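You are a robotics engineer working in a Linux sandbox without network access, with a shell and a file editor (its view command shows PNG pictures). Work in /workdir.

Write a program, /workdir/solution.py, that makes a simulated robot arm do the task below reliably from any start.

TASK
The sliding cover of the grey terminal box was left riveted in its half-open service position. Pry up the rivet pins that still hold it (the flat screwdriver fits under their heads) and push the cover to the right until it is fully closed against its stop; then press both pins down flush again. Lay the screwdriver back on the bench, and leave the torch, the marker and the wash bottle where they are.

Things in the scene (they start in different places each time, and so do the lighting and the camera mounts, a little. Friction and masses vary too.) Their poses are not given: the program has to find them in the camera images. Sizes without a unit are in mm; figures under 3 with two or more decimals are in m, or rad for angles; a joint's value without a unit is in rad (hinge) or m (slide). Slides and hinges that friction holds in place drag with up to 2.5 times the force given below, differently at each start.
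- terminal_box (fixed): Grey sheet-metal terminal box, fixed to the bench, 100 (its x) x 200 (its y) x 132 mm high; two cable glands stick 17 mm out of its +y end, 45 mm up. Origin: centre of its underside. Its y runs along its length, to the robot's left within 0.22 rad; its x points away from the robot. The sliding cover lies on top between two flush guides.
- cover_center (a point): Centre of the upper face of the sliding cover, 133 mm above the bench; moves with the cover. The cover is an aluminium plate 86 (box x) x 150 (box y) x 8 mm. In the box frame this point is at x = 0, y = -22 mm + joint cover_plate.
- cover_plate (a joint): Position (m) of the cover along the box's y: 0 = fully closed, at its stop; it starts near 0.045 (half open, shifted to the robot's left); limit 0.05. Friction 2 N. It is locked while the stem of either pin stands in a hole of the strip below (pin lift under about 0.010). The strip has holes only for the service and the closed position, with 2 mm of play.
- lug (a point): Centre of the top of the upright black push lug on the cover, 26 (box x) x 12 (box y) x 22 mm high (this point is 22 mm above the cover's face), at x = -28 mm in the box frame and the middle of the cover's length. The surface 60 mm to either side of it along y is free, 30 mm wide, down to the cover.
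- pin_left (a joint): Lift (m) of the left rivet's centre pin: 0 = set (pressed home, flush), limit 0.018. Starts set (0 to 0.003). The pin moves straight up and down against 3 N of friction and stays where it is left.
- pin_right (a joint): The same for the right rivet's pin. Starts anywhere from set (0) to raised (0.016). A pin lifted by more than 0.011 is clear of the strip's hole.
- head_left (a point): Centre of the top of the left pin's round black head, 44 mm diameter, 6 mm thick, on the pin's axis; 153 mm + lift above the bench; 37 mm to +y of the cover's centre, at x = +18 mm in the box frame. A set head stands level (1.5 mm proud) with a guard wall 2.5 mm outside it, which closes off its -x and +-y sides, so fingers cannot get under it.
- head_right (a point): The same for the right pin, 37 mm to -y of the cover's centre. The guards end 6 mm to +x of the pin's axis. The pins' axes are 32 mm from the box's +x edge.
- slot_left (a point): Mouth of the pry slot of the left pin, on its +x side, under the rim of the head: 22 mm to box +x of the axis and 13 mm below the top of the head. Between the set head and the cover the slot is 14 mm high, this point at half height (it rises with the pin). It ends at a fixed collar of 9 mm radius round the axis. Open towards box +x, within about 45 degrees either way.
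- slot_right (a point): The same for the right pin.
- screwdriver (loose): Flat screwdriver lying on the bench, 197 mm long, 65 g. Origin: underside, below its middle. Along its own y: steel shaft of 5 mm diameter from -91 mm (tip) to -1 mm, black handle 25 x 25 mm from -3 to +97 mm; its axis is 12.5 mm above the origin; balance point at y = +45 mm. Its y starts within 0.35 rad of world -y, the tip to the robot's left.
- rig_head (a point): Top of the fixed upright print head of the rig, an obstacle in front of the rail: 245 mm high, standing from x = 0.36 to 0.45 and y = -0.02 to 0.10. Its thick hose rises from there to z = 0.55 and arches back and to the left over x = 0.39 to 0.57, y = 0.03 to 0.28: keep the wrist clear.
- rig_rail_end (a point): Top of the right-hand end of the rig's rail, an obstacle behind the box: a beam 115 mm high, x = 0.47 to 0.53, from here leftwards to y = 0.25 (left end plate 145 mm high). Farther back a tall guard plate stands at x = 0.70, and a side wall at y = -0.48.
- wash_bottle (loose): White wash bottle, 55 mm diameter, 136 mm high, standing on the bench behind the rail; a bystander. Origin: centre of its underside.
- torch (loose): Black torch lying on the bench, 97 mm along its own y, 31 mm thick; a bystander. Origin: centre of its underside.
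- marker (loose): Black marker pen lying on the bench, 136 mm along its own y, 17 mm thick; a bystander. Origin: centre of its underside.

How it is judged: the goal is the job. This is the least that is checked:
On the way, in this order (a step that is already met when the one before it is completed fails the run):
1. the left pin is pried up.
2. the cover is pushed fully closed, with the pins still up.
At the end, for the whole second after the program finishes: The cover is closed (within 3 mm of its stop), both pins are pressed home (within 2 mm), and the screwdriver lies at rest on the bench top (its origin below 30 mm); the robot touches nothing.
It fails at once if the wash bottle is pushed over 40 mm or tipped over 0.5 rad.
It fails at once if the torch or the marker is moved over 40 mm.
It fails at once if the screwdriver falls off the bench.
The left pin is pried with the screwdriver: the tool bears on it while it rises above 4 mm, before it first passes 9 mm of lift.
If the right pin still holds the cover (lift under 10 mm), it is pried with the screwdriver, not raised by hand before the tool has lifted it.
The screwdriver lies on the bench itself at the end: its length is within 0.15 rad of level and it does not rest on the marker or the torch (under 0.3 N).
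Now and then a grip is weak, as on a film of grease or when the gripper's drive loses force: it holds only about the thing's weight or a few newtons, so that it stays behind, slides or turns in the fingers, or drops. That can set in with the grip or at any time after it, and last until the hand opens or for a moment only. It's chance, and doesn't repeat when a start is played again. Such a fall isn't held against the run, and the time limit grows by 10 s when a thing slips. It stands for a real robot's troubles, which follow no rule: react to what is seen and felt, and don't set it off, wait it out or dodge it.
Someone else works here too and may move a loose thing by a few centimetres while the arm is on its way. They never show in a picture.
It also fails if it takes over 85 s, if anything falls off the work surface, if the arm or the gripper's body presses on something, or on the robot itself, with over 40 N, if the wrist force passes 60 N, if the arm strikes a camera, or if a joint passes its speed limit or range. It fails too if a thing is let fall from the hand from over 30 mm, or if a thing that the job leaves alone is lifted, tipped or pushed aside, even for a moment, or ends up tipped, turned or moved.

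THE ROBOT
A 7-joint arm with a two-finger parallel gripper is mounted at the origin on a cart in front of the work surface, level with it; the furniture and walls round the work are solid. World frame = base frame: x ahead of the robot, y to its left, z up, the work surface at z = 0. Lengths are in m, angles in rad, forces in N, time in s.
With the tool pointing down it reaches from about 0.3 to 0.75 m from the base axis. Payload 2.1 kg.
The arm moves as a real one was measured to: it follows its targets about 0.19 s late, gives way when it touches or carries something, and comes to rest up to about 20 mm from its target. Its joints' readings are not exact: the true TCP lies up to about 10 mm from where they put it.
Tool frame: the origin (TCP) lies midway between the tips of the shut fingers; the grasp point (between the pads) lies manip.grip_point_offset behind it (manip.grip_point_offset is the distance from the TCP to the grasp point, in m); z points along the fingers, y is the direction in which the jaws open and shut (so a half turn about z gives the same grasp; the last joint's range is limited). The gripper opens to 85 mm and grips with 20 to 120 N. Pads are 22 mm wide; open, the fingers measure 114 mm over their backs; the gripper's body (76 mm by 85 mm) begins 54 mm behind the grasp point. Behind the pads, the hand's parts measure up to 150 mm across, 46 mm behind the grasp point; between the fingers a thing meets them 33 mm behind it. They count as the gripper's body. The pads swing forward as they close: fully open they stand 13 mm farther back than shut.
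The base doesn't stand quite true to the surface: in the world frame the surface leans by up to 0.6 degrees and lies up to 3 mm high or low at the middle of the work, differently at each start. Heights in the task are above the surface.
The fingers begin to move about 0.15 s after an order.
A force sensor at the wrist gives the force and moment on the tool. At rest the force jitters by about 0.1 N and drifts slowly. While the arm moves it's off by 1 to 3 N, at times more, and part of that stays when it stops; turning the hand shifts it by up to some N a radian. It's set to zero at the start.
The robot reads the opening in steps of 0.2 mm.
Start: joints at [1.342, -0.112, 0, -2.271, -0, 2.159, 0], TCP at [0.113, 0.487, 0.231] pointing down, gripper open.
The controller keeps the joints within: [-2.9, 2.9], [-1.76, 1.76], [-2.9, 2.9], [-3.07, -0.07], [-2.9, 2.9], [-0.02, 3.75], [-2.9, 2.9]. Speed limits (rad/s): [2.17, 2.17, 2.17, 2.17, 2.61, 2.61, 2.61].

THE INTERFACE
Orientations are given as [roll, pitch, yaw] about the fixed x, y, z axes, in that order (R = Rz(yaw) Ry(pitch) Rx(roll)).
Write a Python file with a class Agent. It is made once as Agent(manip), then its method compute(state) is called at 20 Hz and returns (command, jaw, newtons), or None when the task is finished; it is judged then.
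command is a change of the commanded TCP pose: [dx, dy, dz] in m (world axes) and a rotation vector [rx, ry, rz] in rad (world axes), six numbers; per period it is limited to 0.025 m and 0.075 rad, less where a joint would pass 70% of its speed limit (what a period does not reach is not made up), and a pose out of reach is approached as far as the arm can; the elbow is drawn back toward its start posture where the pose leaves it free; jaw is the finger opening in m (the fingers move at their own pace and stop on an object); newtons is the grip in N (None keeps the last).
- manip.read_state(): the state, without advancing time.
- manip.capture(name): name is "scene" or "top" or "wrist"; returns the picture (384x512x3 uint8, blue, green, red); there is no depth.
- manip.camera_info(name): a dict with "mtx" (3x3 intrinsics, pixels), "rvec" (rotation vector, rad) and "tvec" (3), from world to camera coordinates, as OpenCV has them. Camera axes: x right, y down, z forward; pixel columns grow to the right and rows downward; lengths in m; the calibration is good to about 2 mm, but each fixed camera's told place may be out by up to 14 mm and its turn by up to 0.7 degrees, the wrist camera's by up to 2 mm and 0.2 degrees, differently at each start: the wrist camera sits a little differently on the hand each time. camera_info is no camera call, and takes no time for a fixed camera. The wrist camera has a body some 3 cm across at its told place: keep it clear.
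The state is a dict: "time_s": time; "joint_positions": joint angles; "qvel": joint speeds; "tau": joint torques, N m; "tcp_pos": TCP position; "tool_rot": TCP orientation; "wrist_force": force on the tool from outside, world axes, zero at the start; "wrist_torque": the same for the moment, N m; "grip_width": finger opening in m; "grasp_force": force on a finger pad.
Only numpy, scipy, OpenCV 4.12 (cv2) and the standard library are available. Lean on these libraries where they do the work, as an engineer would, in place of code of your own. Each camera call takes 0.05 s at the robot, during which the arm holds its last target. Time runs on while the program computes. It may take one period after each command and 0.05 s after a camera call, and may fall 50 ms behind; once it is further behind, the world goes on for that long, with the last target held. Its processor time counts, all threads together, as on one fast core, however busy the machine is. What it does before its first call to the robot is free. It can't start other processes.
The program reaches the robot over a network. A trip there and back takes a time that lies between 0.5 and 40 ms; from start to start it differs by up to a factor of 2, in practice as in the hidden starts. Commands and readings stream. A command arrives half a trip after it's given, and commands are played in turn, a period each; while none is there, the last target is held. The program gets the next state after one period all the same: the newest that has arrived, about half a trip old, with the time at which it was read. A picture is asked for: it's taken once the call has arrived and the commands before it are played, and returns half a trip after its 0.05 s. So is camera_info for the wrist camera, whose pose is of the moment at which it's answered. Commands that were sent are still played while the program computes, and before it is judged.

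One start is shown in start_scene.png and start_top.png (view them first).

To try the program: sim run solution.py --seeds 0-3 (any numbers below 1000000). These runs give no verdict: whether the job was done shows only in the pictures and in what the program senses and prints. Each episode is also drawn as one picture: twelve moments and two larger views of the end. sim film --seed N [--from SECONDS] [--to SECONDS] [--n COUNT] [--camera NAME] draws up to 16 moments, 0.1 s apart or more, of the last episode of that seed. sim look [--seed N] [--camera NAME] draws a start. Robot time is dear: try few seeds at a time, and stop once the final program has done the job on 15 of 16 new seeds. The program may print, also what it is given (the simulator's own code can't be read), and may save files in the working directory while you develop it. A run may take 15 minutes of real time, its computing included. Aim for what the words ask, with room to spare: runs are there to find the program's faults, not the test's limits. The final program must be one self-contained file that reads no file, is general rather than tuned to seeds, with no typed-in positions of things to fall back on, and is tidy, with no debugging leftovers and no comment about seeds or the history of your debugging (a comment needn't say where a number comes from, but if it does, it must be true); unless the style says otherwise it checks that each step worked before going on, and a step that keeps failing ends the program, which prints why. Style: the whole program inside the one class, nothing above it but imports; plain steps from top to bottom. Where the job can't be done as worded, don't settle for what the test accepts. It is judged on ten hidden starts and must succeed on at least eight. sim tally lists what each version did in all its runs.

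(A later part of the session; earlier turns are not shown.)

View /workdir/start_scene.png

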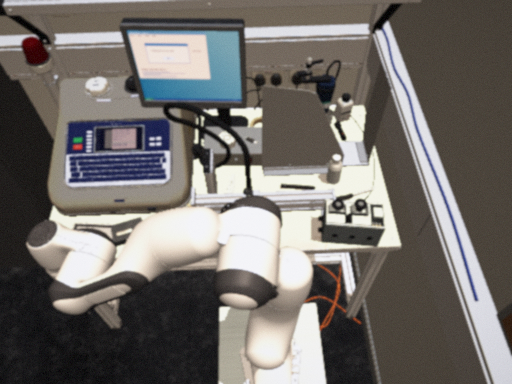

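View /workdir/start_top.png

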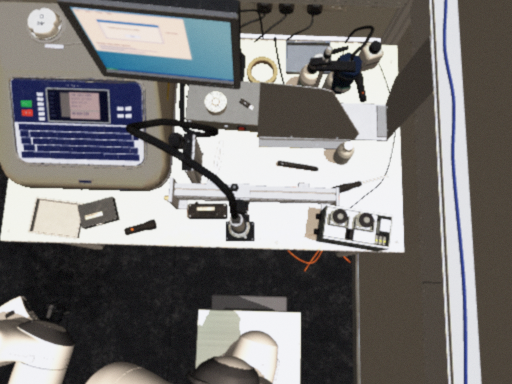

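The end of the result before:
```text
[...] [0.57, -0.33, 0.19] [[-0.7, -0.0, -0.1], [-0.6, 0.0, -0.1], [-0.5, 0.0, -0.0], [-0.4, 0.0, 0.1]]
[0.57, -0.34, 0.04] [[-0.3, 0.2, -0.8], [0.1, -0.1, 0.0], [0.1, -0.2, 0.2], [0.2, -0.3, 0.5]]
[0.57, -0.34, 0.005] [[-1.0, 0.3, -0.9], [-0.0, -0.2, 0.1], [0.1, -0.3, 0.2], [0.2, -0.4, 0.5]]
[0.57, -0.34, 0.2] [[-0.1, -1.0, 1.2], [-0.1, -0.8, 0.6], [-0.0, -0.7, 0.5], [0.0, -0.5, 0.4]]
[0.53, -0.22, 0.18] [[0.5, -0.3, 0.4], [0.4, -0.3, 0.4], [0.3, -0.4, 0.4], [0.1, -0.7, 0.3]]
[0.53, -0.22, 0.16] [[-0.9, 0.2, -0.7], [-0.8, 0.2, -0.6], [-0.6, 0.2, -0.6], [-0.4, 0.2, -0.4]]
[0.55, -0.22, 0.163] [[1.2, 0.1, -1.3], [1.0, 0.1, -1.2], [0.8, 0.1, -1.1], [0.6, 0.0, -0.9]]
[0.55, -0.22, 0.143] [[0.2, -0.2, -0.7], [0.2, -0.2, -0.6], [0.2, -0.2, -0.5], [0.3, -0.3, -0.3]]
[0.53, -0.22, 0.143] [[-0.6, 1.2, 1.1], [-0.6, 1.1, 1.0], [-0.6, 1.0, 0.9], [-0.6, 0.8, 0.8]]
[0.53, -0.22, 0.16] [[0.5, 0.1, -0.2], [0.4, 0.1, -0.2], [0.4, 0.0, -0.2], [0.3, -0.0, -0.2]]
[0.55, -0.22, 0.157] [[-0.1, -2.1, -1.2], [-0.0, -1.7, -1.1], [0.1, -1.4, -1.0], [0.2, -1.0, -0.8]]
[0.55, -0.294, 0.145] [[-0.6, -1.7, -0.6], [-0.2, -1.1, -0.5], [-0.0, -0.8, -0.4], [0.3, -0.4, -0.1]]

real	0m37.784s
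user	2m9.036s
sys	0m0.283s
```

```bash
cd /workdir; cat > dev/p1.py <<'E'
import pickle,glob,numpy as np,cv2
out=[]
for f in sorted(glob.glob('data/e[12]_*')):
    log,pics=pickle.load(open(f,'rb'))
    n,im,c,st=pics[-1 if 'e2' in f else -2]
    P=c['mtx']@np.c_[cv2.Rodrigues(c['rvec'])[0],c['tvec']]
    r=[]
    for z,x0,y0,h,w in((.0125,.63,-.22,260,500),(.136,.72,-.22,260,260)):
        s=.0005;A=np.array([[0,-s,x0],[-s,0,y0],[0,0,z],[0,0,1]])
        o=cv2.warpPerspective(im,P@A,(w,h),flags=cv2.WARP_INVERSE_MAP|cv2.INTER_CUBIC); o[::20,::20]=(0,0,255); r.append(o)
        if z<.1:
            m=cv2.morphologyEx((o[...,1]<58).astype(np.uint8),cv2.MORPH_OPEN,np.ones((15,15)))
            n,l,S,C=cv2.connectedComponentsWithStats(m)
            for i in range(1,n):
                if 6000<S[i,4]<11000:
                    p=np.argwhere(l==i).astype(float);p-=p.mean(0);u=np.linalg.svd(p,full_matrices=False)[2][0];u*=np.sign(u[1]);t=p@u/2
                    print(round(np.ptp(t),1),(np.histogram(t.max()-t,np.arange(0,106,5))[0]/4/5).round(1).tolist())
    out.append(np.hstack(r))
cv2.imwrite('z1.png',np.vstack([np.hstack(out[i*2:i*2+2]) for i in range(3)]))
E
python3 dev/p1.py
```

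View /workdir/z1.png

```text
103.6 [13.6, 18.4, 18.8, 17.4, 17.2, 18.2, 19.4, 21.0, 22.6, 24.2, 25.2, 25.2, 25.2, 25.2, 25.4, 25.2, 25.4, 25.4, 24.6, 22.2, 10.2]
102.3 [13.8, 18.2, 18.6, 17.4, 17.2, 18.2, 19.4, 21.0, 17.4, 15.4, 17.2, 24.1, 24.8, 25.0, 25.0, 25.0, 24.8, 25.0, 24.4, 21.2, 5.3]
83.0 [14.5, 16.0, 17.5, 17.4, 16.4, 17.7, 13.2, 20.0, 23.0, 24.6, 25.0, 25.0, 25.0, 25.0, 25.0, 24.6, 14.6, 0.0, 0.0, 0.0, 0.0]
```

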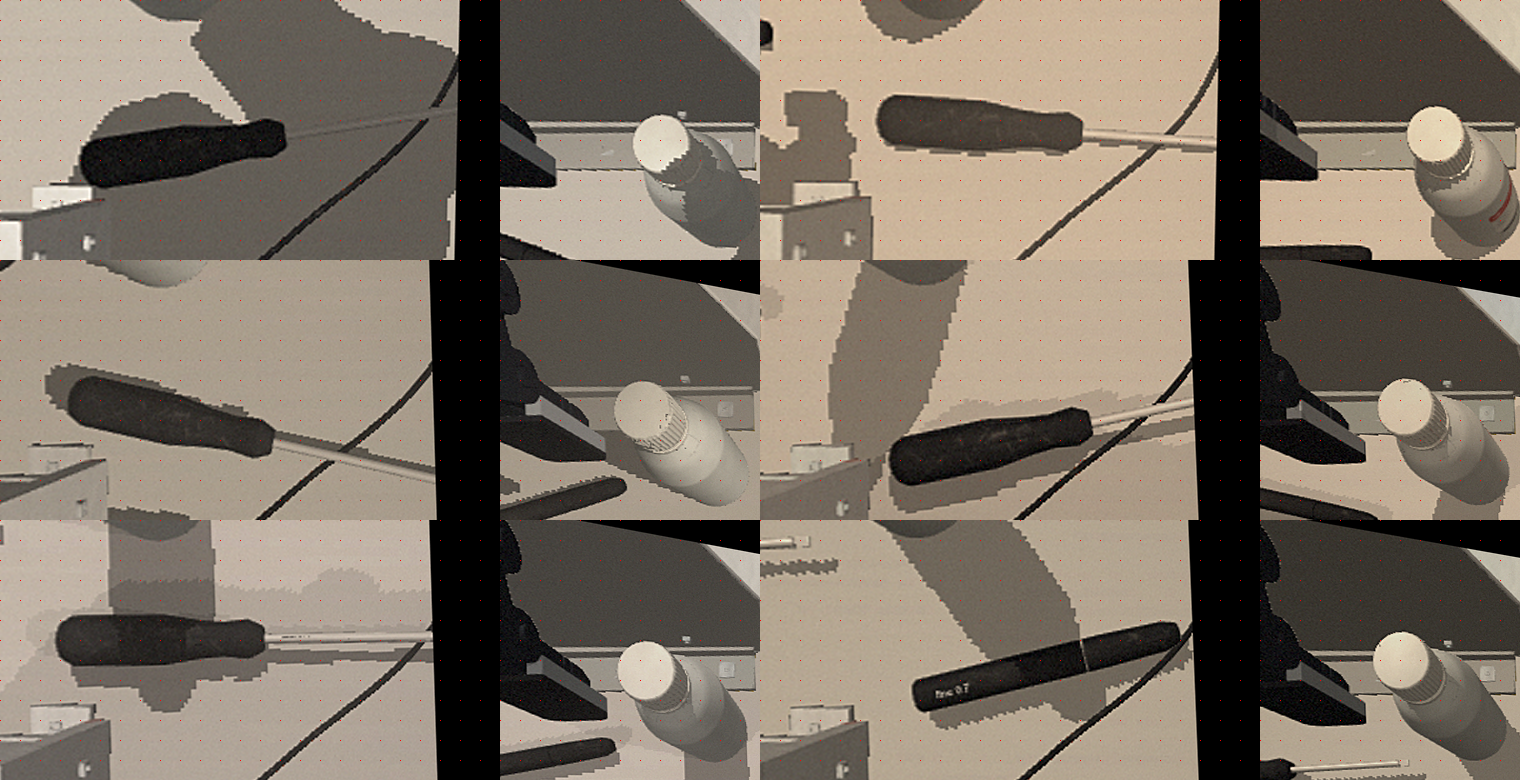

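```bash
cd /workdir; cat > solution.py <<'E'
import cv2
import numpy as np
from scipy.ndimage import gaussian_filter1d, map_coordinates
from scipy.optimize import least_squares
from scipy.spatial.transform import Rotation


class Agent:
    """Pries up the rivet pins, closes the cover and sets the pins again.

    The steps are generators that yield one command per period. A pose is a pair
    (position, Rotation); lengths are in m. The wrist camera sits on the hand's -x side,
    and the screwdriver is held with its tip on that side.
    """

    PERIOD = 0.05
    UP = np.array([0.0, 0.0, 1.0])

    HEAD_RADIUS, HEAD_THICKNESS, BUTTON_RADIUS = 0.022, 0.006, 0.0085
    HEAD_TOP, PIN_SPACING = 0.153, 0.074
    BOTTLE_RADIUS, BOTTLE_TOP, CAP_RADIUS = 0.0275, 0.136, 0.0145
    AXIS_HEIGHT, SHAFT_RADIUS, SHAFT_LENGTH = 0.0125, 0.0025, 0.087
    # The handle's outline: distance behind its front end, and half width there.
    HANDLE = np.array([[0, 6], [5, 9.2], [12, 9.2], [21, 8.5], [50, 12.5], [92, 12.5], [99, 10], [102, 5]]) / 1000

    # Fixed obstacles, as (lowest corner, highest corner).
    RIG = [((0.47, -0.25, -1), (0.535, 0.25, 0.12)),     # rail
           ((0.36, -0.02, -1), (0.45, 0.10, 0.245)),     # print head
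           ((0.39, 0.03, 0.245), (0.57, 0.28, 0.55)),    # hose
           ((0.70, -1, -1), (1, 1, 1)),                  # guard plate
           ((-1, -1, -1), (1, -0.48, 1))]                # side wall
    BENCH = ((0.35, -0.48), (0.70, 0.05))                # the part of the bench that is searched
    VIEWPOINTS = [(0.50, -0.29, 0.30), (0.57, -0.25, 0.30), (0.45, -0.33, 0.30)]
    CARRY_HEIGHT = 0.235
    GRASP_OPENING = 0.046

    # The arm's links (a, d, alpha), and its servo as fitted to recorded motion.
    LINKS = [(0, 0.333, 0), (0, 0, -np.pi / 2), (0, 0.316, np.pi / 2), (0.0825, 0, np.pi / 2),
             (-0.0825, 0.384, -np.pi / 2), (0, 0, np.pi / 2), (0.088, 0.107, np.pi / 2)]
    JOINT_STIFFNESS = np.diag([40, 30, 50, 25, 35, 25, 10])
    FLANGE_STIFFNESS = np.diag([400, 400, 400, 15, 15, 15])
    JOINT_FRICTION = np.array([0.78, 1.05, 0.72, 1.0, 0.7, 0.85, 0.45])
    JOINT_LOAD = np.array([-0.14, 0, -0.07, -0.39, -0.09, -0.1, 0])
    LAG = 5

    class Failure(Exception):
        """The job cannot go on."""

    class Retry(Exception):
        """A step with the screwdriver did not work; a new grip may mend it."""

    def __init__(self, manip):
        self.manip = manip
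        self.steps = None
        self.jaw, self.newtons = 0.085, 40
        self.bench = 0.0
        self.held = None
        self.forces = []

    def compute(self, state):
        self.state = state
        self.pose = self.pose_in(state)
        self.forces = self.forces[-4:] + [state["wrist_force"]]
        if self.steps is None:
            self.goal = self.commanded = self.pose
            self.past_goals = [self.pose] * self.LAG
            self.trim = np.zeros(6)
            self.steps = self.job()
        try:
            return next(self.steps, None)
        except self.Failure as failure:
            self.say(f"stopped: {failure}")
            return None

    def say(self, text):
        print(f"{self.state['time_s']:5.1f} s  {text}")

    # ------------------------------------------------------------------ the job

    def job(self):
        yield from self.go_to_bench()
        yield from self.survey()
        yield from self.raise_pins()
        yield from self.close_cover()
        yield from self.set_pins()
        self.say("done: cover closed, pins set, screwdriver on the bench")

    def go_to_bench(self):
        """Swings round close to the base, inside the print head and its hose."""
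        yield from self.move((0.29, 0.12, 0.39), self.down(0.7), speed=0.3)
        yield from self.move((0.30, -0.12, 0.39), self.down(0.2), speed=0.3)

    def survey(self):
        """Finds the pin heads, the bottle and the screwdriver."""
        heads = self.bottle = self.handle = None
        for viewpoint in self.VIEWPOINTS:
            yield from self.move(viewpoint, self.down(0), settle=0.5)
            view = self.look()
            if heads is None:
                heads = self.find_heads(view)
            if heads is None:
                continue
            self.place_box(heads)
            if self.bottle is None:
                self.bottle = self.find_bottle(view)
            if self.handle is None:
                self.handle = self.find_handle(view)
            if self.bottle is not None and self.handle is not None:
                self.say(f"heads {self.heads.round(4).tolist()} bottle {self.bottle.round(3)} handle {self.handle.round(3)}")
                return
        raise self.Failure("the pins, the bottle and the screwdriver were not all seen")

    def raise_pins(self):
        for _ in range(4):
            yield from self.pick_up_screwdriver()
            try:
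                yield from self.pry_pins()
                raised = True
            except self.Retry as trouble:
                self.say(f"{trouble}; taking a new grip")
                raised = False
            yield from self.lay_down_screwdriver()
            if raised:
                return
        raise self.Failure("the pins could not be pried up")

    def pick_up_screwdriver(self):
        for _ in range(5):
            try:
                yield from self.grasp_handle()
                return
            except self.Retry as trouble:
                self.say(f"{trouble}; looking again")
                self.jaw = self.GRASP_OPENING
                yield from self.wait(0.4)
                yield from self.rise_to(0.17)
        raise self.Failure("the screwdriver could not be picked up")

    def grasp_handle(self):
        if self.handle is None:
            yield from self.search_for_handle()
        self.jaw, self.newtons = self.GRASP_OPENING, 120

        # Look from above, and once more on the way down: the screwdriver may have been moved.
        position, rotation, _ = self.plan_grasp()
        yield from self.move(self.at_height(position, 0.18), rotation, settle=0.3)
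        self.sight_handle()
        position, rotation, clearance = self.plan_grasp()
        self.say(f"handle {self.handle.round(3)} grasp {position.round(3)} {rotation.as_euler('xyz').round(2)} clearance {clearance:.3f}")
        if clearance < 0:
            raise self.Failure("there is no room for the hand at the screwdriver")
        yield from self.move(self.at_height(position, 0.16), rotation)
        yield from self.descend(self.at_height(position, 0.065))
        yield from self.wait(0.3)
        planned_for = self.handle
        self.sight_handle()
        if np.linalg.norm(self.handle[:2] - planned_for[:2]) > 0.008:
            raise self.Retry("the screwdriver has been moved")
        position = position + np.r_[self.handle[:2] - planned_for[:2], 0]

        # Feel for the bench with the finger tips, and close just above it.
        yield from self.descend(self.at_height(position, 0.014))
        touched = yield from self.feel(-self.UP, 0.028, 4)
        if not touched or self.pose[0][2] > self.bench + 0.014:
            raise self.Retry("the fingers did not come down beside the handle")
        floor = self.pose[0][2] - self.fingertip_drop(rotation)
        self.say(f"floor {floor:.4f} bench {self.bench:.4f}")
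        yield from self.move(np.r_[position[:2], self.pose[0][2] + 0.004], settle=0.2)
        self.jaw = 0.0
        yield from self.wait(0.7)
        if not 0.015 < self.state["grip_width"] < 0.030:
            raise self.Retry("the fingers did not close on the handle")

        # Note how the screwdriver lies in the hand.
        position, rotation = self.pose
        across = rotation.apply([0, 1, 0])
        yaw = np.arctan2(across[0], -across[1])
        backwards = self.heading(yaw)
        grip = position - rotation.apply([0, 0, 1]) * (floor + self.AXIS_HEIGHT - position[2])
        reach = self.handle_in_front(self.look(), grip, -backwards)
        self.say(f"grip width {self.state['grip_width']:.4f} force {self.state['grasp_force']:.0f} front {reach}")
        if reach is None:
            raise self.Retry("the handle is not gripped where intended")
        tip = grip - backwards * (reach + self.SHAFT_LENGTH)
        self.held = (rotation.inv().apply(tip - position), self.down(yaw).inv() * rotation)
        self.resting_pose = self.pose

    def sight_handle(self):
        self.handle = self.find_handle(self.look(), near=self.handle)
        if self.handle is None:
            raise self.Retry("the screwdriver is not where it was")

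    def search_for_handle(self):
        self.jaw = 0.085
        yield from self.rise_to(self.CARRY_HEIGHT)
        for viewpoint in self.VIEWPOINTS:
            yield from self.move(viewpoint, self.down(0), settle=0.4)
            self.handle = self.find_handle(self.look())
            if self.handle is not None:
                return
        raise self.Failure("the screwdriver is not to be seen on the bench")

    def pry_pins(self):
        yield from self.rise_to(self.CARRY_HEIGHT)
        lifts = yield from self.measure_lifts()
        holding = [pin for pin in (0, 1) if lifts[pin] < 0.0135]
        if not holding:
            return
        tip_error = yield from self.touch_head(holding[0])
        for pin in holding:
            yield from self.pry(pin, tip_error)
        yield from self.rise_to(self.CARRY_HEIGHT - 0.02)
        lifts = yield from self.measure_lifts()
        if min(lifts) < 0.0125:
            raise self.Retry("a pin is still too low")

    def tip_pose(self, pin, out, height):
        """The hand's pose that puts the tip `out` from a pin's axis, with the handle a little raised."""
        tip, turn = self.held
        rotation = self.down(self.box_yaw, pitch=-0.12) * turn
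        point = np.r_[self.heads[pin, :2], height] + out * self.heading(self.box_yaw)
        return point - rotation.apply(tip), rotation

    def tip(self):
        return self.pose[0] + self.pose[1].apply(self.held[0])

    def touch_head(self, pin):
        """Taps a head with the tip; returns how much too high the tip's height reads."""
        contact = self.heads[pin, 2] + self.SHAFT_RADIUS
        yield from self.move(*self.tip_pose(pin, 0.012, contact + 0.03))
        yield from self.move(*self.tip_pose(pin, 0.012, contact + 0.010), settle=0.3)
        touched = yield from self.feel(-self.UP, 0.024, 1.8, speed=0.015)
        error = self.tip()[2] - contact
        self.say(f"tip error {error:.4f} {touched}")
        yield from self.move(*self.tip_pose(pin, 0.016, contact + error + 0.006))
        if not touched or abs(error) > 0.008:
            raise self.Retry("the screwdriver has turned in the fingers")
        yield from self.move(*self.tip_pose(pin, 0.034, contact + error + 0.006))
        return error

    def pry(self, pin, tip_error):
        inwards = -self.heading(self.box_yaw)
        underside = self.heads[pin, 2] - self.HEAD_THICKNESS
        cover = self.set_height - 0.020
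        slot = min((cover + underside) / 2, underside - 0.007) + tip_error
        raised = self.set_height + 0.017 - self.HEAD_THICKNESS - self.SHAFT_RADIUS + tip_error

        yield from self.move(*self.tip_pose(pin, 0.034, slot), speed=0.08, settle=0.3)
        self.say(f"tip at slot off by {self.pose[0] + self.pose[1].apply(self.held[0]) - np.r_[self.heads[pin, :2], slot] + 0.034 * inwards}")
        yield from self.feel(inwards, 0.023, 3.5, speed=0.03)
        depth = self.HEAD_RADIUS + (self.tip() - self.heads[pin]) @ inwards
        if depth > 0.005:
            hit = yield from self.feel(self.UP, raised - slot + 0.008, 11, speed=0.02, until=lambda: self.tip()[2] > raised)
            self.say(f"depth {depth:.4f} hit {hit} tip {self.tip()[2] - raised:.4f} force {self.force().round(1)}")
            slot = self.tip()[2] - 0.005
            yield from self.move(*self.tip_pose(pin, 0.013, slot))
        yield from self.move(*self.tip_pose(pin, 0.036, slot), speed=0.08)
        if depth <= 0.005:
            raise self.Retry("the tip did not enter the slot")

    def lay_down_screwdriver(self):
        """Returns the screwdriver to where it was picked up."""
        position, rotation = self.resting_pose
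        try:
            yield from self.rise_to(self.CARRY_HEIGHT - 0.02)
            yield from self.move(self.at_height(position, self.CARRY_HEIGHT - 0.02), rotation)
            yield from self.descend(position + 0.012 * self.UP, limit=25)
            yield from self.feel(-self.UP, 0.02, 4)
        except self.Retry as trouble:
            self.say(trouble)
        self.held = None
        self.jaw = self.GRASP_OPENING
        yield from self.wait(0.5)
        yield from self.rise_to(0.17)
        self.handle = self.find_handle(self.look(), near=self.handle)
        if self.handle is None:
            yield from self.search_for_handle()

    def close_cover(self):
        self.jaw, self.newtons = 0.0, 60
        left = self.heading(self.box_yaw + np.pi / 2)
        open_at = self.heads[0].copy()
        yield from self.rise_to(0.21)
        for _ in range(3):
            lug = self.heads.mean(axis=0) - 0.049 * self.heading(self.box_yaw)
            start = np.r_[(lug + 0.030 * left)[:2], self.set_height - 0.011]
            yield from self.move(self.at_height(start, 0.20), self.down(self.box_yaw))
            yield from self.move(start, speed=0.1, settle=0.2)
            stopped = yield from self.feel(-left, 0.09, 14, speed=0.04)
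            self.say(f"push {stopped} {(start - self.pose[0]) @ left:.4f} {self.force().round(1)}")
            self.heads[:, :2] = (self.heads - left * ((start - self.pose[0]) @ left - 0.014))[:, :2]
            yield from self.move(self.pose[0] + 0.008 * left)
            yield from self.rise_to(0.21)
            yield from self.measure_lifts()
            travel = (open_at - self.heads[0]) @ left
            self.say(f"cover moved {travel * 1000:.1f} mm")
            if stopped and travel > 0.038:
                return
        raise self.Failure("the cover does not close")

    def set_pins(self):
        standing = [1, 0]
        for _ in range(3):
            for pin in standing:
                yield from self.move(self.at_height(self.heads[pin], 0.195), self.down(self.box_yaw))
                yield from self.move(self.heads[pin] + 0.006 * self.UP, speed=0.1)
                hit = yield from self.feel(-self.UP, 0.06, 16, speed=0.035)
                self.say(f"press {hit} {self.pose[0][2] - self.set_height:.4f}")
                yield from self.rise_to(0.195)
            lifts = yield from self.measure_lifts()
            standing = [pin for pin in standing if lifts[pin] > 0.003]
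            if not standing:
                return
        raise self.Failure("a pin does not go home")

    def measure_lifts(self):
        """Looks at the heads from just above; returns the left and the right pin's lift."""
        for offset in (0.055, 0.075):
            above = self.heads.mean(axis=0) + offset * self.heading(self.box_yaw)
            above += 0.017 * self.heading(self.box_yaw - np.pi / 2)
            yield from self.move(self.at_height(above, self.CARRY_HEIGHT), self.down(self.box_yaw), settle=0.4)
            heads = self.find_heads(self.look())
            if heads is not None:
                self.place_box(heads)
                lifts = heads[:, 2] - self.set_height
                self.say(f"pin lifts {(lifts * 1000).round(1)} mm {heads.round(4).tolist()}")
                return lifts
        raise self.Failure("the pin heads are not to be seen")

    def place_box(self, heads):
        if not hasattr(self, "heads"):
            self.set_height = heads[0, 2] - 0.0015
            self.bench = self.set_height - self.HEAD_TOP
            along = heads[0] - heads[1]
            self.box_yaw = np.arctan2(-along[0], along[1])
            self.box_centre = heads.mean(axis=0) - 0.018 * self.heading(self.box_yaw) - 0.023 * along / self.PIN_SPACING
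        self.heads = heads

    # ------------------------------------------------------------------ choosing the grasp

    def plan_grasp(self):
        """The plainest grasp that leaves room round the hand: position, rotation and that room."""
        front, yaw = np.r_[self.handle[:2], self.bench], self.handle[2]
        hand = self.hand_points()
        options = []
        for behind in (0.018, 0.035, 0.055):
            for pitch in (0, 0.15, -0.15, 0.3, -0.3):
                for roll in (0, 0.1, -0.1, 0.2, -0.2):
                    for twist in (0, 0.15, -0.15):
                        rotation = self.down(yaw + twist, pitch, roll)
                        grip = front + behind * self.heading(yaw) + self.AXIS_HEIGHT * self.UP
                        position = grip + rotation.apply([0, 0, self.AXIS_HEIGHT - self.fingertip_drop(rotation)])
                        room = self.clearance(position + rotation.apply(hand))
                        awkward = 0.06 * behind + 0.012 * abs(pitch) + 0.04 * abs(roll) + 0.02 * abs(twist)
                        options.append((min(room, 0.018) - awkward, position, rotation, room))
        return max(options, key=lambda option: option[0])[1:]

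    def hand_points(self):
        """Points on the half-open hand, the wrist and the camera, in the tool frame."""
        sections = [(0.0, 0.011, 0.031), (0.035, 0.014, 0.040), (0.055, 0.020, 0.056), (0.075, 0.020, 0.066),
                    (0.095, 0.020, 0.068), (0.073, 0.038, 0.043), (0.11, 0.038, 0.043), (0.15, 0.040, 0.043),
                    (0.20, 0.050, 0.050), (0.30, 0.050, 0.050)]
        rim = [(x, y) for x in (-1, 0, 1) for y in (-1, 0, 1) if x or y]
        points = [(x * half_x, y * half_y, -back) for back, half_x, half_y in sections for x, y in rim]
        return np.array(points + [(-0.079 + 0.018 * x, -0.017 + 0.018 * y, -0.125) for x, y in rim])

    def clearance(self, points):
        """The least distance from the points to the rig, the terminal box and the bottle."""
        def to_block(p, low, high):
            excess = np.maximum(np.subtract(low, p), np.subtract(p, high))
            return np.linalg.norm(np.maximum(excess, 0), axis=1) + np.minimum(excess.max(axis=1), 0)

        points = points - self.bench * self.UP
        in_box = Rotation.from_euler("z", -self.box_yaw).apply(points - self.box_centre * [1, 1, 0])
        to_bottle = np.linalg.norm(points[:, :2] - self.bottle, axis=1) - self.BOTTLE_RADIUS
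        distances = [to_block(points, *block) for block in self.RIG]
        distances.append(to_block(in_box, (-0.05, -0.1, -1), (0.05, 0.125, 0.172)))
        distances.append(np.maximum(to_bottle, points[:, 2] - self.BOTTLE_TOP))
        return np.min(distances)

    def fingertip_drop(self, rotation):
        """How far the lowest corner of the half-open fingers lies below the TCP."""
        corners = [(x, y, -0.003) for x in (-0.011, 0.011) for y in (-0.03, 0.03)]
        return -rotation.apply(corners)[:, 2].min()

    # ------------------------------------------------------------------ seeing

    def look(self):
        """A wrist picture: (grey image, projection matrix, camera position)."""
        image = cv2.cvtColor(self.manip.capture("wrist"), cv2.COLOR_BGR2GRAY)
        info = self.manip.camera_info("wrist")
        rotation, shift = cv2.Rodrigues(np.asarray(info["rvec"], float))[0], np.ravel(info["tvec"])
        return image.astype(np.float32), info["mtx"] @ np.c_[rotation, shift], -rotation.T @ shift

    @staticmethod
    def project(view, points):
        pixels = points @ view[1][:, :3].T + view[1][:, 3]
        return pixels[..., :2] / pixels[..., 2:]

    @staticmethod
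    def sample(view, pixels):
        return map_coordinates(view[0], [pixels[..., 1], pixels[..., 0]], order=1, mode="nearest")

    @staticmethod
    def edge_map(view, low, high, height, step):
        """Direction of the edges (dark to bright) in a level plane; rows run along x, columns along y."""
        to_world = np.array([[0, step, low[0]], [step, 0, low[1]], [0, 0, height], [0, 0, 1]])
        rows, columns = (np.subtract(high, low) / step).astype(int)
        plan = cv2.warpPerspective(cv2.GaussianBlur(view[0], (0, 0), 0.8), view[1] @ to_world, (columns, rows),
                                   flags=cv2.WARP_INVERSE_MAP | cv2.INTER_LINEAR, borderMode=cv2.BORDER_REPLICATE)
        gradient = np.array(np.gradient(cv2.GaussianBlur(np.log(plan + 10), (0, 0), 0.7)))
        return gradient / np.sqrt((gradient ** 2).sum(axis=0) + 0.05 ** 2)

    @staticmethod
    def match(edges, step, points, normals):
        """For each place in an edge map, how well an outline fits there, up to 1."""
        cells = np.round(points / step).astype(int)
        half = abs(cells).max(axis=0)
        score = 0
        for axis in (0, 1):
            kernel = np.zeros(2 * half + 1, np.float32)
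            np.add.at(kernel, tuple((cells + half).T), normals[:, axis] / len(points))
            score = score + cv2.filter2D(edges[axis], -1, kernel, borderType=cv2.BORDER_CONSTANT)
        return score

    @staticmethod
    def peak(score, low, step):
        cell = np.unravel_index(score.argmax(), score.shape)
        return score[cell], np.add(low, np.multiply(cell, step))

    def fit_outline(self, view, outline, guess):
        """Fits outline(parameters) -> (points, normals towards the bright side) to the picture's edges.

        Returns the parameters and the share of the outline that lies on an edge.
        """
        for reach in (6, 3, 3):
            points, normals = outline(guess)
            pixels = self.project(view, points)
            tangents = self.project(view, points + 0.001 * np.cross(self.UP, normals)) - pixels
            across = tangents[:, ::-1] * [1, -1] / np.linalg.norm(tangents, axis=1, keepdims=True)
            across *= np.sign((across * (self.project(view, points + 0.001 * normals) - pixels)).sum(axis=1))[:, None]
            offsets = np.arange(-reach, reach + 0.1, 0.25)
            profiles = self.sample(view, pixels[:, None] + offsets[:, None] * across[:, None])
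            contrast = gaussian_filter1d(np.log(profiles + 10), 2, order=1, mode="nearest")
            near_edge = abs(offsets - offsets[contrast.argmax(axis=1)][:, None]) <= 1.25
            slope = np.maximum(np.gradient(profiles, axis=1), 1e-6) * near_edge
            edges = pixels + across * (slope @ offsets / slope.sum(axis=1))[:, None]
            seen = contrast.max(axis=1) > 0.03

            def misses(parameters):
                return ((self.project(view, outline(parameters)[0]) - edges) * across).sum(axis=1) * seen

            guess = least_squares(misses, guess, loss="cauchy", f_scale=0.5, max_nfev=8).x
        return guess, np.mean(seen & (abs(misses(guess)) < 1.2))

    @staticmethod
    def circle(count):
        angles = np.linspace(0, 2 * np.pi, count, endpoint=False)
        return np.c_[np.cos(angles), np.sin(angles), np.zeros(count)]

    def find_heads(self, view):
        """The centres of the left and the right head's top, or None."""
        ring, step, (low, high) = self.circle(72), 0.002, self.BENCH

        def outline(centre):
            rim = centre + self.HEAD_RADIUS * ring
            rim[((view[2] - rim) * ring).sum(axis=1) > 0, 2] -= self.HEAD_THICKNESS
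            return np.r_[rim, centre + self.BUTTON_RADIUS * ring[::2]], np.r_[ring, -ring[::2]]

        points = np.r_[self.HEAD_RADIUS * ring, self.BUTTON_RADIUS * ring[::2]][:, :2]
        height = self.bench + self.HEAD_TOP + 0.007
        score = self.match(self.edge_map(view, low, high, height, step), step, points, np.r_[ring, -ring[::2]])
        heads = []
        for _ in range(4):
            _, place = self.peak(score, low, step)
            cv2.circle(score, tuple(np.round((place - low) / step).astype(int)[::-1].tolist()), 12, 0, -1)
            centre, share = self.fit_outline(view, outline, np.r_[place, height])
            if share > 0.6:
                for other in heads:
                    if abs(np.linalg.norm((centre - other)[:2]) - self.PIN_SPACING) < 0.004:
                        return np.array(sorted([centre, other], key=lambda head: -head[1]))
                heads.append(centre)
        return None

    def find_bottle(self, view):
        """The bottle's place behind the rail, from its white cap, or None."""
        ring, step, low = self.circle(72), 0.0015, (0.55, self.BENCH[0][1])
        edges = self.edge_map(view, low, self.BENCH[1], self.bench + self.BOTTLE_TOP, step)
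        score, place = self.peak(self.match(edges, step, self.CAP_RADIUS * ring[:, :2], -ring), low, step)
        self.say(f"cap score {score:.2f}")
        return place if score > 0.45 else None

    def handle_outline(self, x, y, yaw):
        corners = np.r_[self.HANDLE * [1, -1], self.HANDLE[::-1], self.HANDLE[:1] * [1, -1]]
        sides = np.diff(corners, axis=0)
        lengths = np.linalg.norm(sides, axis=1)
        ends = np.r_[0, np.cumsum(lengths)]
        stations = np.arange(0.001, ends[-1], 0.002)
        points = np.c_[np.interp(stations, ends, corners[:, 0]), np.interp(stations, ends, corners[:, 1]), 0 * stations]
        normals = np.cross(np.c_[sides / lengths[:, None], 0 * lengths], self.UP)[np.searchsorted(ends, stations) - 1]
        turn = Rotation.from_euler("z", yaw)
        return turn.apply(points) + [x, y, self.bench + self.AXIS_HEIGHT], turn.apply(normals)

    def find_handle(self, view, near=None):
        """The handle's front end and the direction from there to its back end, (x, y, yaw), or None."""
        step, (low, high), yaws = 0.002, self.BENCH, np.arange(-np.pi, np.pi, 0.09)
        if near is not None:
            low, high, yaws = near[:2] - 0.15, near[:2] + 0.15, near[2] + np.arange(-0.63, 0.64, 0.09)
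        edges = self.edge_map(view, low, high, self.bench + self.AXIS_HEIGHT, step)
        candidates = []
        for yaw in yaws:
            to_front = -0.05 * self.heading(yaw)[:2]
            points, normals = self.handle_outline(*to_front, yaw)
            score, middle = self.peak(self.match(edges, step, points[:, :2], normals), low, step)
            candidates.append((score, np.r_[middle + to_front, yaw]))
        candidates.sort(key=lambda candidate: -candidate[0])
        fits = [self.fit_outline(view, lambda p: self.handle_outline(*p), guess) for _, guess in candidates[:3]]
        handle, share = max(fits, key=lambda fit: fit[1])
        self.say(f"handle scores {[round(float(c[0]), 2) for c in candidates[:5]]} shares {[round(float(f[1]), 2) for f in fits]}")
        return handle if share > 0.62 else None

    def handle_in_front(self, view, grip, forwards):
        """How far the gripped handle sticks out towards the tip, or None if its end is not seen."""
        distances = np.arange(0.004, 0.075, 0.0005)
        sides = np.outer([-0.005, -0.004, 0.004, 0.005], np.cross(forwards, self.UP))
        band = grip + distances[:, None, None] * forwards + sides
        brightness = np.log(self.sample(view, self.project(view, band)) + 10).mean(axis=1)
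        contrast = gaussian_filter1d(brightness, 2, order=1, mode="nearest")
        return distances[contrast.argmax()] if contrast.max() > 0.06 else None

    # ------------------------------------------------------------------ moving

    @staticmethod
    def pose_in(state):
        return np.array(state["tcp_pos"]), Rotation.from_euler("xyz", state["tool_rot"])

    @staticmethod
    def down(yaw, pitch=0.0, roll=0.0):
        return Rotation.from_euler("xyz", [np.pi + roll, pitch, yaw])

    @staticmethod
    def heading(yaw):
        return np.array([np.cos(yaw), np.sin(yaw), 0.0])

    @staticmethod
    def difference(pose, other):
        return np.r_[pose[0] - other[0], (pose[1] * other[1].inv()).as_rotvec()]

    @staticmethod
    def shifted(pose, change):
        return pose[0] + change[:3], Rotation.from_rotvec(change[3:]) * pose[1]

    def at_height(self, position, height):
        return np.r_[position[:2], self.bench + height]

    def force(self):
        return np.median(self.forces[-3:], axis=0)

    def rise_to(self, height):
        if self.goal[0][2] < self.bench + height:
            yield from self.move(self.at_height(self.goal[0], height))

    def descend(self, position, limit=8):
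        """A move among obstacles, which stops if the hand meets one."""
        start = self.force()
        for command in self.move(position, speed=0.15):
            yield command
            if np.linalg.norm(self.force() - start) > limit:
                self.halt()
                raise self.Retry("the hand met something on the way down")

    def move(self, position, rotation=None, speed=0.2, settle=0.0):
        """A smooth straight move at the given mean speed."""
        start = self.goal
        change = self.difference((np.asarray(position), start[1] if rotation is None else rotation), start)
        distance = np.linalg.norm(change[:3])
        seconds = max(distance / speed, np.linalg.norm(change[3:]) / 0.85, 2.6 * np.sqrt(distance), 0.2)
        for share in np.linspace(0, 1, int(seconds / self.PERIOD) + 1)[1:]:
            yield self.servo(self.shifted(start, change * share ** 2 * (3 - 2 * share)))
        yield from self.wait(settle)

    def wait(self, seconds):
        for _ in range(round(seconds / self.PERIOD)):
            yield self.servo(self.goal)

    def feel(self, direction, distance, newtons, speed=0.025, until=lambda: False):
        """Creeps along a direction; returns whether a force of `newtons` stopped it."""
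        start, unloaded = self.goal, np.median(self.forces, axis=0)
        stride = speed * self.PERIOD
        for count in range(1, int(distance / stride) + self.LAG + 2):
            yield self.servo((start[0] + direction * min(count * stride, distance), start[1]))
            resisted = all((unloaded - force) @ direction > newtons for force in self.forces[-2:])
            if resisted or until():
                self.halt(direction)
                return resisted
        return False

    def halt(self, direction=None):
        """Takes the goal back to where the hand is, along the direction of travel if one is given."""
        ahead = self.goal[0] - self.pose[0]
        self.goal = (self.goal[0] - (ahead if direction is None else direction * (ahead @ direction)), self.goal[1])
        self.past_goals = [self.goal] * self.LAG

    def servo(self, goal):
        """One period's command towards the goal, making up for the joints' friction."""
        if self.held is not None and self.state["grip_width"] < 0.012:
            self.held = None
            raise self.Retry("the screwdriver has slipped out")
        self.past_goals.append(goal)
        due = self.past_goals.pop(0)
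        error = self.difference(due, self.pose)
        at_tcp, at_flange = self.jacobians()
        wanted = np.linalg.pinv(at_tcp) @ (error + 4 * self.difference(goal, self.goal))
        torque = 0.8 * self.JOINT_FRICTION * np.tanh(wanted / 0.003) + self.JOINT_LOAD
        stiffness = self.JOINT_STIFFNESS + at_flange.T @ self.FLANGE_STIFFNESS @ at_flange
        scale = np.repeat([0.003, 0.012], 3)
        if np.all(abs(self.difference(goal, due)) < 4 * scale):
            self.trim += 0.04 * np.clip(error, -scale, scale)
        target = self.shifted(goal, self.trim + at_tcp @ np.linalg.solve(stiffness, torque))
        command = self.difference(target, self.commanded)
        command /= max(1, np.linalg.norm(command[:3]) / 0.0249, np.linalg.norm(command[3:]) / 0.0749)
        self.goal, self.commanded = goal, self.shifted(self.commanded, command)
        return command, self.jaw, self.newtons

    def jacobians(self):
        """The arm's Jacobians at the TCP and at the flange."""
        turn, origin, axes, origins = np.eye(3), np.zeros(3), [], []
        for (a, d, alpha), angle in zip(self.LINKS, self.state["joint_positions"]):
            origin = origin + turn @ [a, -d * np.sin(alpha), d * np.cos(alpha)]
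            turn = turn @ Rotation.from_euler("XZ", [alpha, angle]).as_matrix()
            axes.append(turn[:, 2])
            origins.append(origin)
        return [np.c_[np.cross(axes, point - np.array(origins)), axes].T for point in (self.pose[0], origin)]
E
cat > dev/p2.py <<'E'
import pickle,glob,numpy as np,cv2,sys,time
sys.path.insert(0,'/workdir')
from solution import Agent
np.set_printoptions(precision=4,suppress=True,linewidth=200)
class M:
    def capture(s,n): return s.im
    def camera_info(s,n): return s.c
for f in sorted(glob.glob('data/e[12]_*')):
    log,pics=pickle.load(open(f,'rb')); print(f)
    m=M(); a=Agent(m); a.state={'time_s':0}
    for n,m.im,m.c,st in pics:
        if n!='wrist' or st['time_s']<1: continue
        v=a.look(); t=time.process_time(); h=a.find_heads(v); t1=time.process_time()
        if h is not None: a.place_box(h)
        b=a.find_bottle(v); t2=time.process_time(); hd=a.find_handle(v); t3=time.process_time()
        print(st['tcp_pos'],None if h is None else (h.ravel(),np.linalg.norm((h[0]-h[1])[:2]).round(4)),b,hd,np.round([t1-t,t2-t1,t3-t2],2))
E
OMP_NUM_THREADS=1 python3 dev/p2.py
```

```text
data/e1_1799216048566.pkl
  0.0 s  cap score 0.98
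  0.0 s  handle scores [0.87, 0.78, 0.75, 0.75, 0.74] shares [0.77, 0.85, 0.81]
[ 0.4553 -0.2777  0.3186] (array([ 0.4425, -0.249 ,  0.1505,  0.4257, -0.3228,  0.1606]), np.float64(0.0756)) [ 0.6535 -0.3045] [ 0.5667 -0.3686  1.7357] [0.08 0.01 1.3 ]
  0.0 s  cap score 0.59
  0.0 s  handle scores [0.86, 0.81, 0.79, 0.76, 0.76] shares [0.63, 0.41, 0.62]
[ 0.4679 -0.2798  0.219 ] (array([ 0.4423, -0.2462,  0.1528,  0.426 , -0.32  ,  0.1624]), np.float64(0.0756)) [ 0.601  -0.2895] [ 0.5689 -0.3662  1.7563] [0.08 0.01 1.03]
  0.0 s  cap score 0.98
  0.0 s  handle scores [0.88, 0.84, 0.83, 0.82, 0.82] shares [0.87, 0.87, 0.53]
[ 0.5394 -0.2808  0.2163] (array([ 0.4411, -0.2462,  0.1538,  0.4246, -0.32  ,  0.1625]), np.float64(0.0756)) [ 0.655  -0.3015] [ 0.5665 -0.3656  1.7307] [0.06 0.01 0.88]
  0.0 s  cap score 0.93
  0.0 s  handle scores [0.98, 0.9, 0.87, 0.84, 0.77] shares [0.95, 0.95, 0.95]
[ 0.5695 -0.2965  0.2459] (array([ 0.4367, -0.2425,  0.1491,  0.4207, -0.3175,  0.1601]), np.float64(0.0767)) [ 0.6505 -0.2985] [ 0.5623 -0.3602  1.7207] [0.05 0.01 0.87]
  0.0 s  cap score 0.71
  0.0 s  handle scores [0.98, 0.87, 0.83, 0.82, 0.74] shares [0.86, 0.87, 0.47]
[ 0.5682 -0.2975  0.1675] None [ 0.652  -0.2955] [ 0.5628 -0.3599  1.7248] [0.11 0.01 0.89]
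data/e1_1799216048627.pkl
  0.0 s  cap score 0.98
  0.0 s  handle scores [0.97, 0.96, 0.83, 0.83, 0.82] shares [0.74, 0.75, 0.76]
[ 0.4553 -0.2777  0.3185] (array([ 0.4181, -0.1599,  0.1471,  0.4322, -0.2344,  0.1646]), np.float64(0.0758)) [ 0.658  -0.3135] [ 0.6139 -0.1916  1.6234] [0.05 0.01 0.84]
  0.0 s  cap score 0.59
  0.0 s  handle scores [0.96, 0.88, 0.82, 0.82, 0.8] shares [0.51, 0.51, 0.47]
[ 0.4679 -0.2798  0.219 ] (array([ 0.4178, -0.1567,  0.1482,  0.4321, -0.2317,  0.1657]), np.float64(0.0763)) [ 0.637  -0.3315] None [0.05 0.01 0.82]
  0.0 s  cap score 0.99
  0.0 s  handle scores [0.97, 0.94, 0.9, 0.89, 0.86] shares [0.66, 0.72, 0.67]
[ 0.5394 -0.2808  0.2163] None [ 0.6595 -0.3105] [ 0.5658 -0.3835  1.488 ] [0.1  0.01 0.83]
  0.0 s  cap score 0.96
  0.0 s  handle scores [0.96, 0.96, 0.87, 0.86, 0.82] shares [0.77, 0.78, 0.57]
[ 0.5695 -0.2964  0.2459] None [ 0.6565 -0.306 ] [ 0.564  -0.3787  1.4964] [0.1  0.01 0.82]
  0.0 s  cap score 0.98
  0.0 s  handle scores [0.96, 0.95, 0.74, 0.74, 0.7] shares [0.83, 0.78, 0.39]
[ 0.5683 -0.2975  0.1675] None [ 0.658 -0.303] [ 0.5646 -0.3755  1.4994] [0.11 0.01 0.83]
data/e2_1799217041674.pkl
  0.0 s  cap score 0.94
  0.0 s  handle scores [0.98, 0.88, 0.88, 0.87, 0.86] shares [0.92, 0.6, 0.59]
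[ 0.5327 -0.3094  0.3002] (array([ 0.4257, -0.268 ,  0.1527,  0.4195, -0.3425,  0.1708]), np.float64(0.0748)) [ 0.6445 -0.2955] [ 0.5604 -0.3745  1.3559] [0.05 0.01 0.82]
  0.0 s  cap score 0.58
  0.0 s  handle scores [0.8, 0.73, 0.72, 0.71, 0.7] shares [0.43, 0.62, 0.46]
[ 0.4911 -0.2566  0.2188] (array([ 0.4293, -0.2687,  0.1543,  0.4231, -0.3441,  0.17  ]), np.float64(0.0757)) [ 0.625  -0.3285] None [0.05 0.01 0.83]
  0.0 s  cap score 0.59
  0.0 s  handle scores [0.79, 0.75, 0.72, 0.69, 0.69] shares [0.54, 0.36, 0.6]
[ 0.4252 -0.2613  0.2188] (array([ 0.4324, -0.2701,  0.1554,  0.4259, -0.3452,  0.1728]), np.float64(0.0753)) [ 0.58   -0.2385] None [0.05 0.01 0.83]
  0.0 s  cap score 0.87
  0.0 s  handle scores [0.97, 0.87, 0.87, 0.86, 0.86] shares [0.86, 0.58, 0.54]
[ 0.5811 -0.2924  0.1904] None [ 0.646 -0.291] [ 0.5391 -0.3561  1.3512] [0.1  0.01 0.82]
data/e2_1799217044323.pkl
  0.0 s  cap score 0.98
  0.0 s  handle scores [0.97, 0.96, 0.86, 0.86, 0.81] shares [0.96, 0.96, 0.59]
[ 0.5333 -0.3115  0.3023] (array([ 0.4443, -0.2378,  0.1492,  0.4278, -0.3116,  0.1499]), np.float64(0.0756)) [ 0.6535 -0.2955] [ 0.5724 -0.3708  1.761 ] [0.05 0.01 0.8 ]
  0.0 s  cap score 0.60
  0.0 s  handle scores [0.97, 0.9, 0.83, 0.8, 0.78] shares [0.82, 0.92, 0.5]
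[ 0.491  -0.2571  0.2192] (array([ 0.4472, -0.2374,  0.1497,  0.4309, -0.3113,  0.149 ]), np.float64(0.0757)) [ 0.6265 -0.3285] [ 0.5559 -0.3879  1.7959] [0.05 0.01 0.83]
  0.0 s  cap score 0.57
  0.0 s  handle scores [0.79, 0.78, 0.77, 0.77, 0.77] shares [0.64, 0.46, 0.65]
[ 0.4251 -0.262   0.2187] (array([ 0.4503, -0.2397,  0.1508,  0.4332, -0.3139,  0.1511]), np.float64(0.0761)) [ 0.5815 -0.243 ] [ 0.5402 -0.1808  0.2537] [0.05 0.01 0.83]
  0.0 s  cap score 0.95
  0.0 s  handle scores [0.98, 0.95, 0.83, 0.79, 0.79] shares [0.94, 0.94, 0.66]
[ 0.5802 -0.2927  0.189 ] (array([ 0.4392, -0.2298,  0.1472,  0.4233, -0.3053,  0.1482]), np.float64(0.0772)) [ 0.649 -0.291] [ 0.5481 -0.3838  1.778 ] [0.06 0.01 0.83]
data/e2_1799217046081.pkl
  0.0 s  cap score 0.98
  0.0 s  handle scores [0.96, 0.94, 0.86, 0.84, 0.83] shares [0.93, 0.93, 0.6]
[ 0.5327 -0.3094  0.3002] (array([ 0.4186, -0.1695,  0.1481,  0.4228, -0.2456,  0.1539]), np.float64(0.0763)) [ 0.646  -0.2955] [ 0.5625 -0.3779  1.5922] [0.05 0.01 0.82]
  0.0 s  cap score 0.59
  0.0 s  handle scores [0.92, 0.92, 0.76, 0.76, 0.72] shares [0.64, 0.63, 0.44]
[ 0.4911 -0.2565  0.2189] (array([ 0.4229, -0.1708,  0.1498,  0.4267, -0.2463,  0.155 ]), np.float64(0.0757)) [ 0.6265 -0.3285] [ 0.5701 -0.3841  1.6245] [0.05 0.01 0.85]
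  0.0 s  cap score 0.61
  0.0 s  handle scores [0.87, 0.84, 0.79, 0.78, 0.76] shares [0.53, 0.63, 0.57]
[ 0.4251 -0.2613  0.2188] (array([ 0.4263, -0.1716,  0.1509,  0.4298, -0.2477,  0.1557]), np.float64(0.0762)) [ 0.583 -0.24 ] [ 0.5765 -0.3869  1.6497] [0.05 0.01 0.83]
  0.0 s  cap score 0.96
  0.0 s  handle scores [0.97, 0.95, 0.83, 0.83, 0.82] shares [0.86, 0.86, 0.64]
[ 0.5813 -0.2925  0.1903] None [ 0.6475 -0.291 ] [ 0.571  -0.3514  1.5829] [0.11 0.01 0.84]
data/e2_1799217046656.pkl
  0.0 s  cap score 0.98
  0.0 s  handle scores [0.98, 0.93, 0.9, 0.84, 0.81] shares [0.92, 0.92, 0.91]
[ 0.5333 -0.3115  0.3023] (array([ 0.419 , -0.2072,  0.1498,  0.4295, -0.283 ,  0.1527]), np.float64(0.0765)) [ 0.6565 -0.2925] [ 0.6167 -0.149   1.6307] [0.05 0.01 0.87]
  0.0 s  cap score 0.59
  0.0 s  handle scores [0.9, 0.84, 0.83, 0.82, 0.82] shares [0.53, 0.63, 0.52]
[ 0.491  -0.2571  0.2192] (array([ 0.4225, -0.2077,  0.1524,  0.4326, -0.2826,  0.1518]), np.float64(0.0755)) [ 0.6265 -0.327 ] [ 0.6181 -0.1459  1.5891] [0.05 0.01 0.93]
  0.0 s  cap score 0.61
  0.0 s  handle scores [0.89, 0.88, 0.8, 0.79, 0.78] shares [0.55, 0.6, 0.64]
[ 0.4251 -0.262   0.2188] (array([ 0.4255, -0.2096,  0.1531,  0.4354, -0.2853,  0.153 ]), np.float64(0.0763)) [ 0.5815 -0.2415] [ 0.5376 -0.1791  0.2523] [0.05 0.01 0.84]
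  0.0 s  cap score 0.96
  0.0 s  handle scores [0.84, 0.8, 0.78, 0.75, 0.75] shares [0.9, 0.49, 0.44]
[ 0.5802 -0.2928  0.1891] None [ 0.652 -0.288] [ 0.6142 -0.1461  1.6254] [0.11 0.01 0.87]
```

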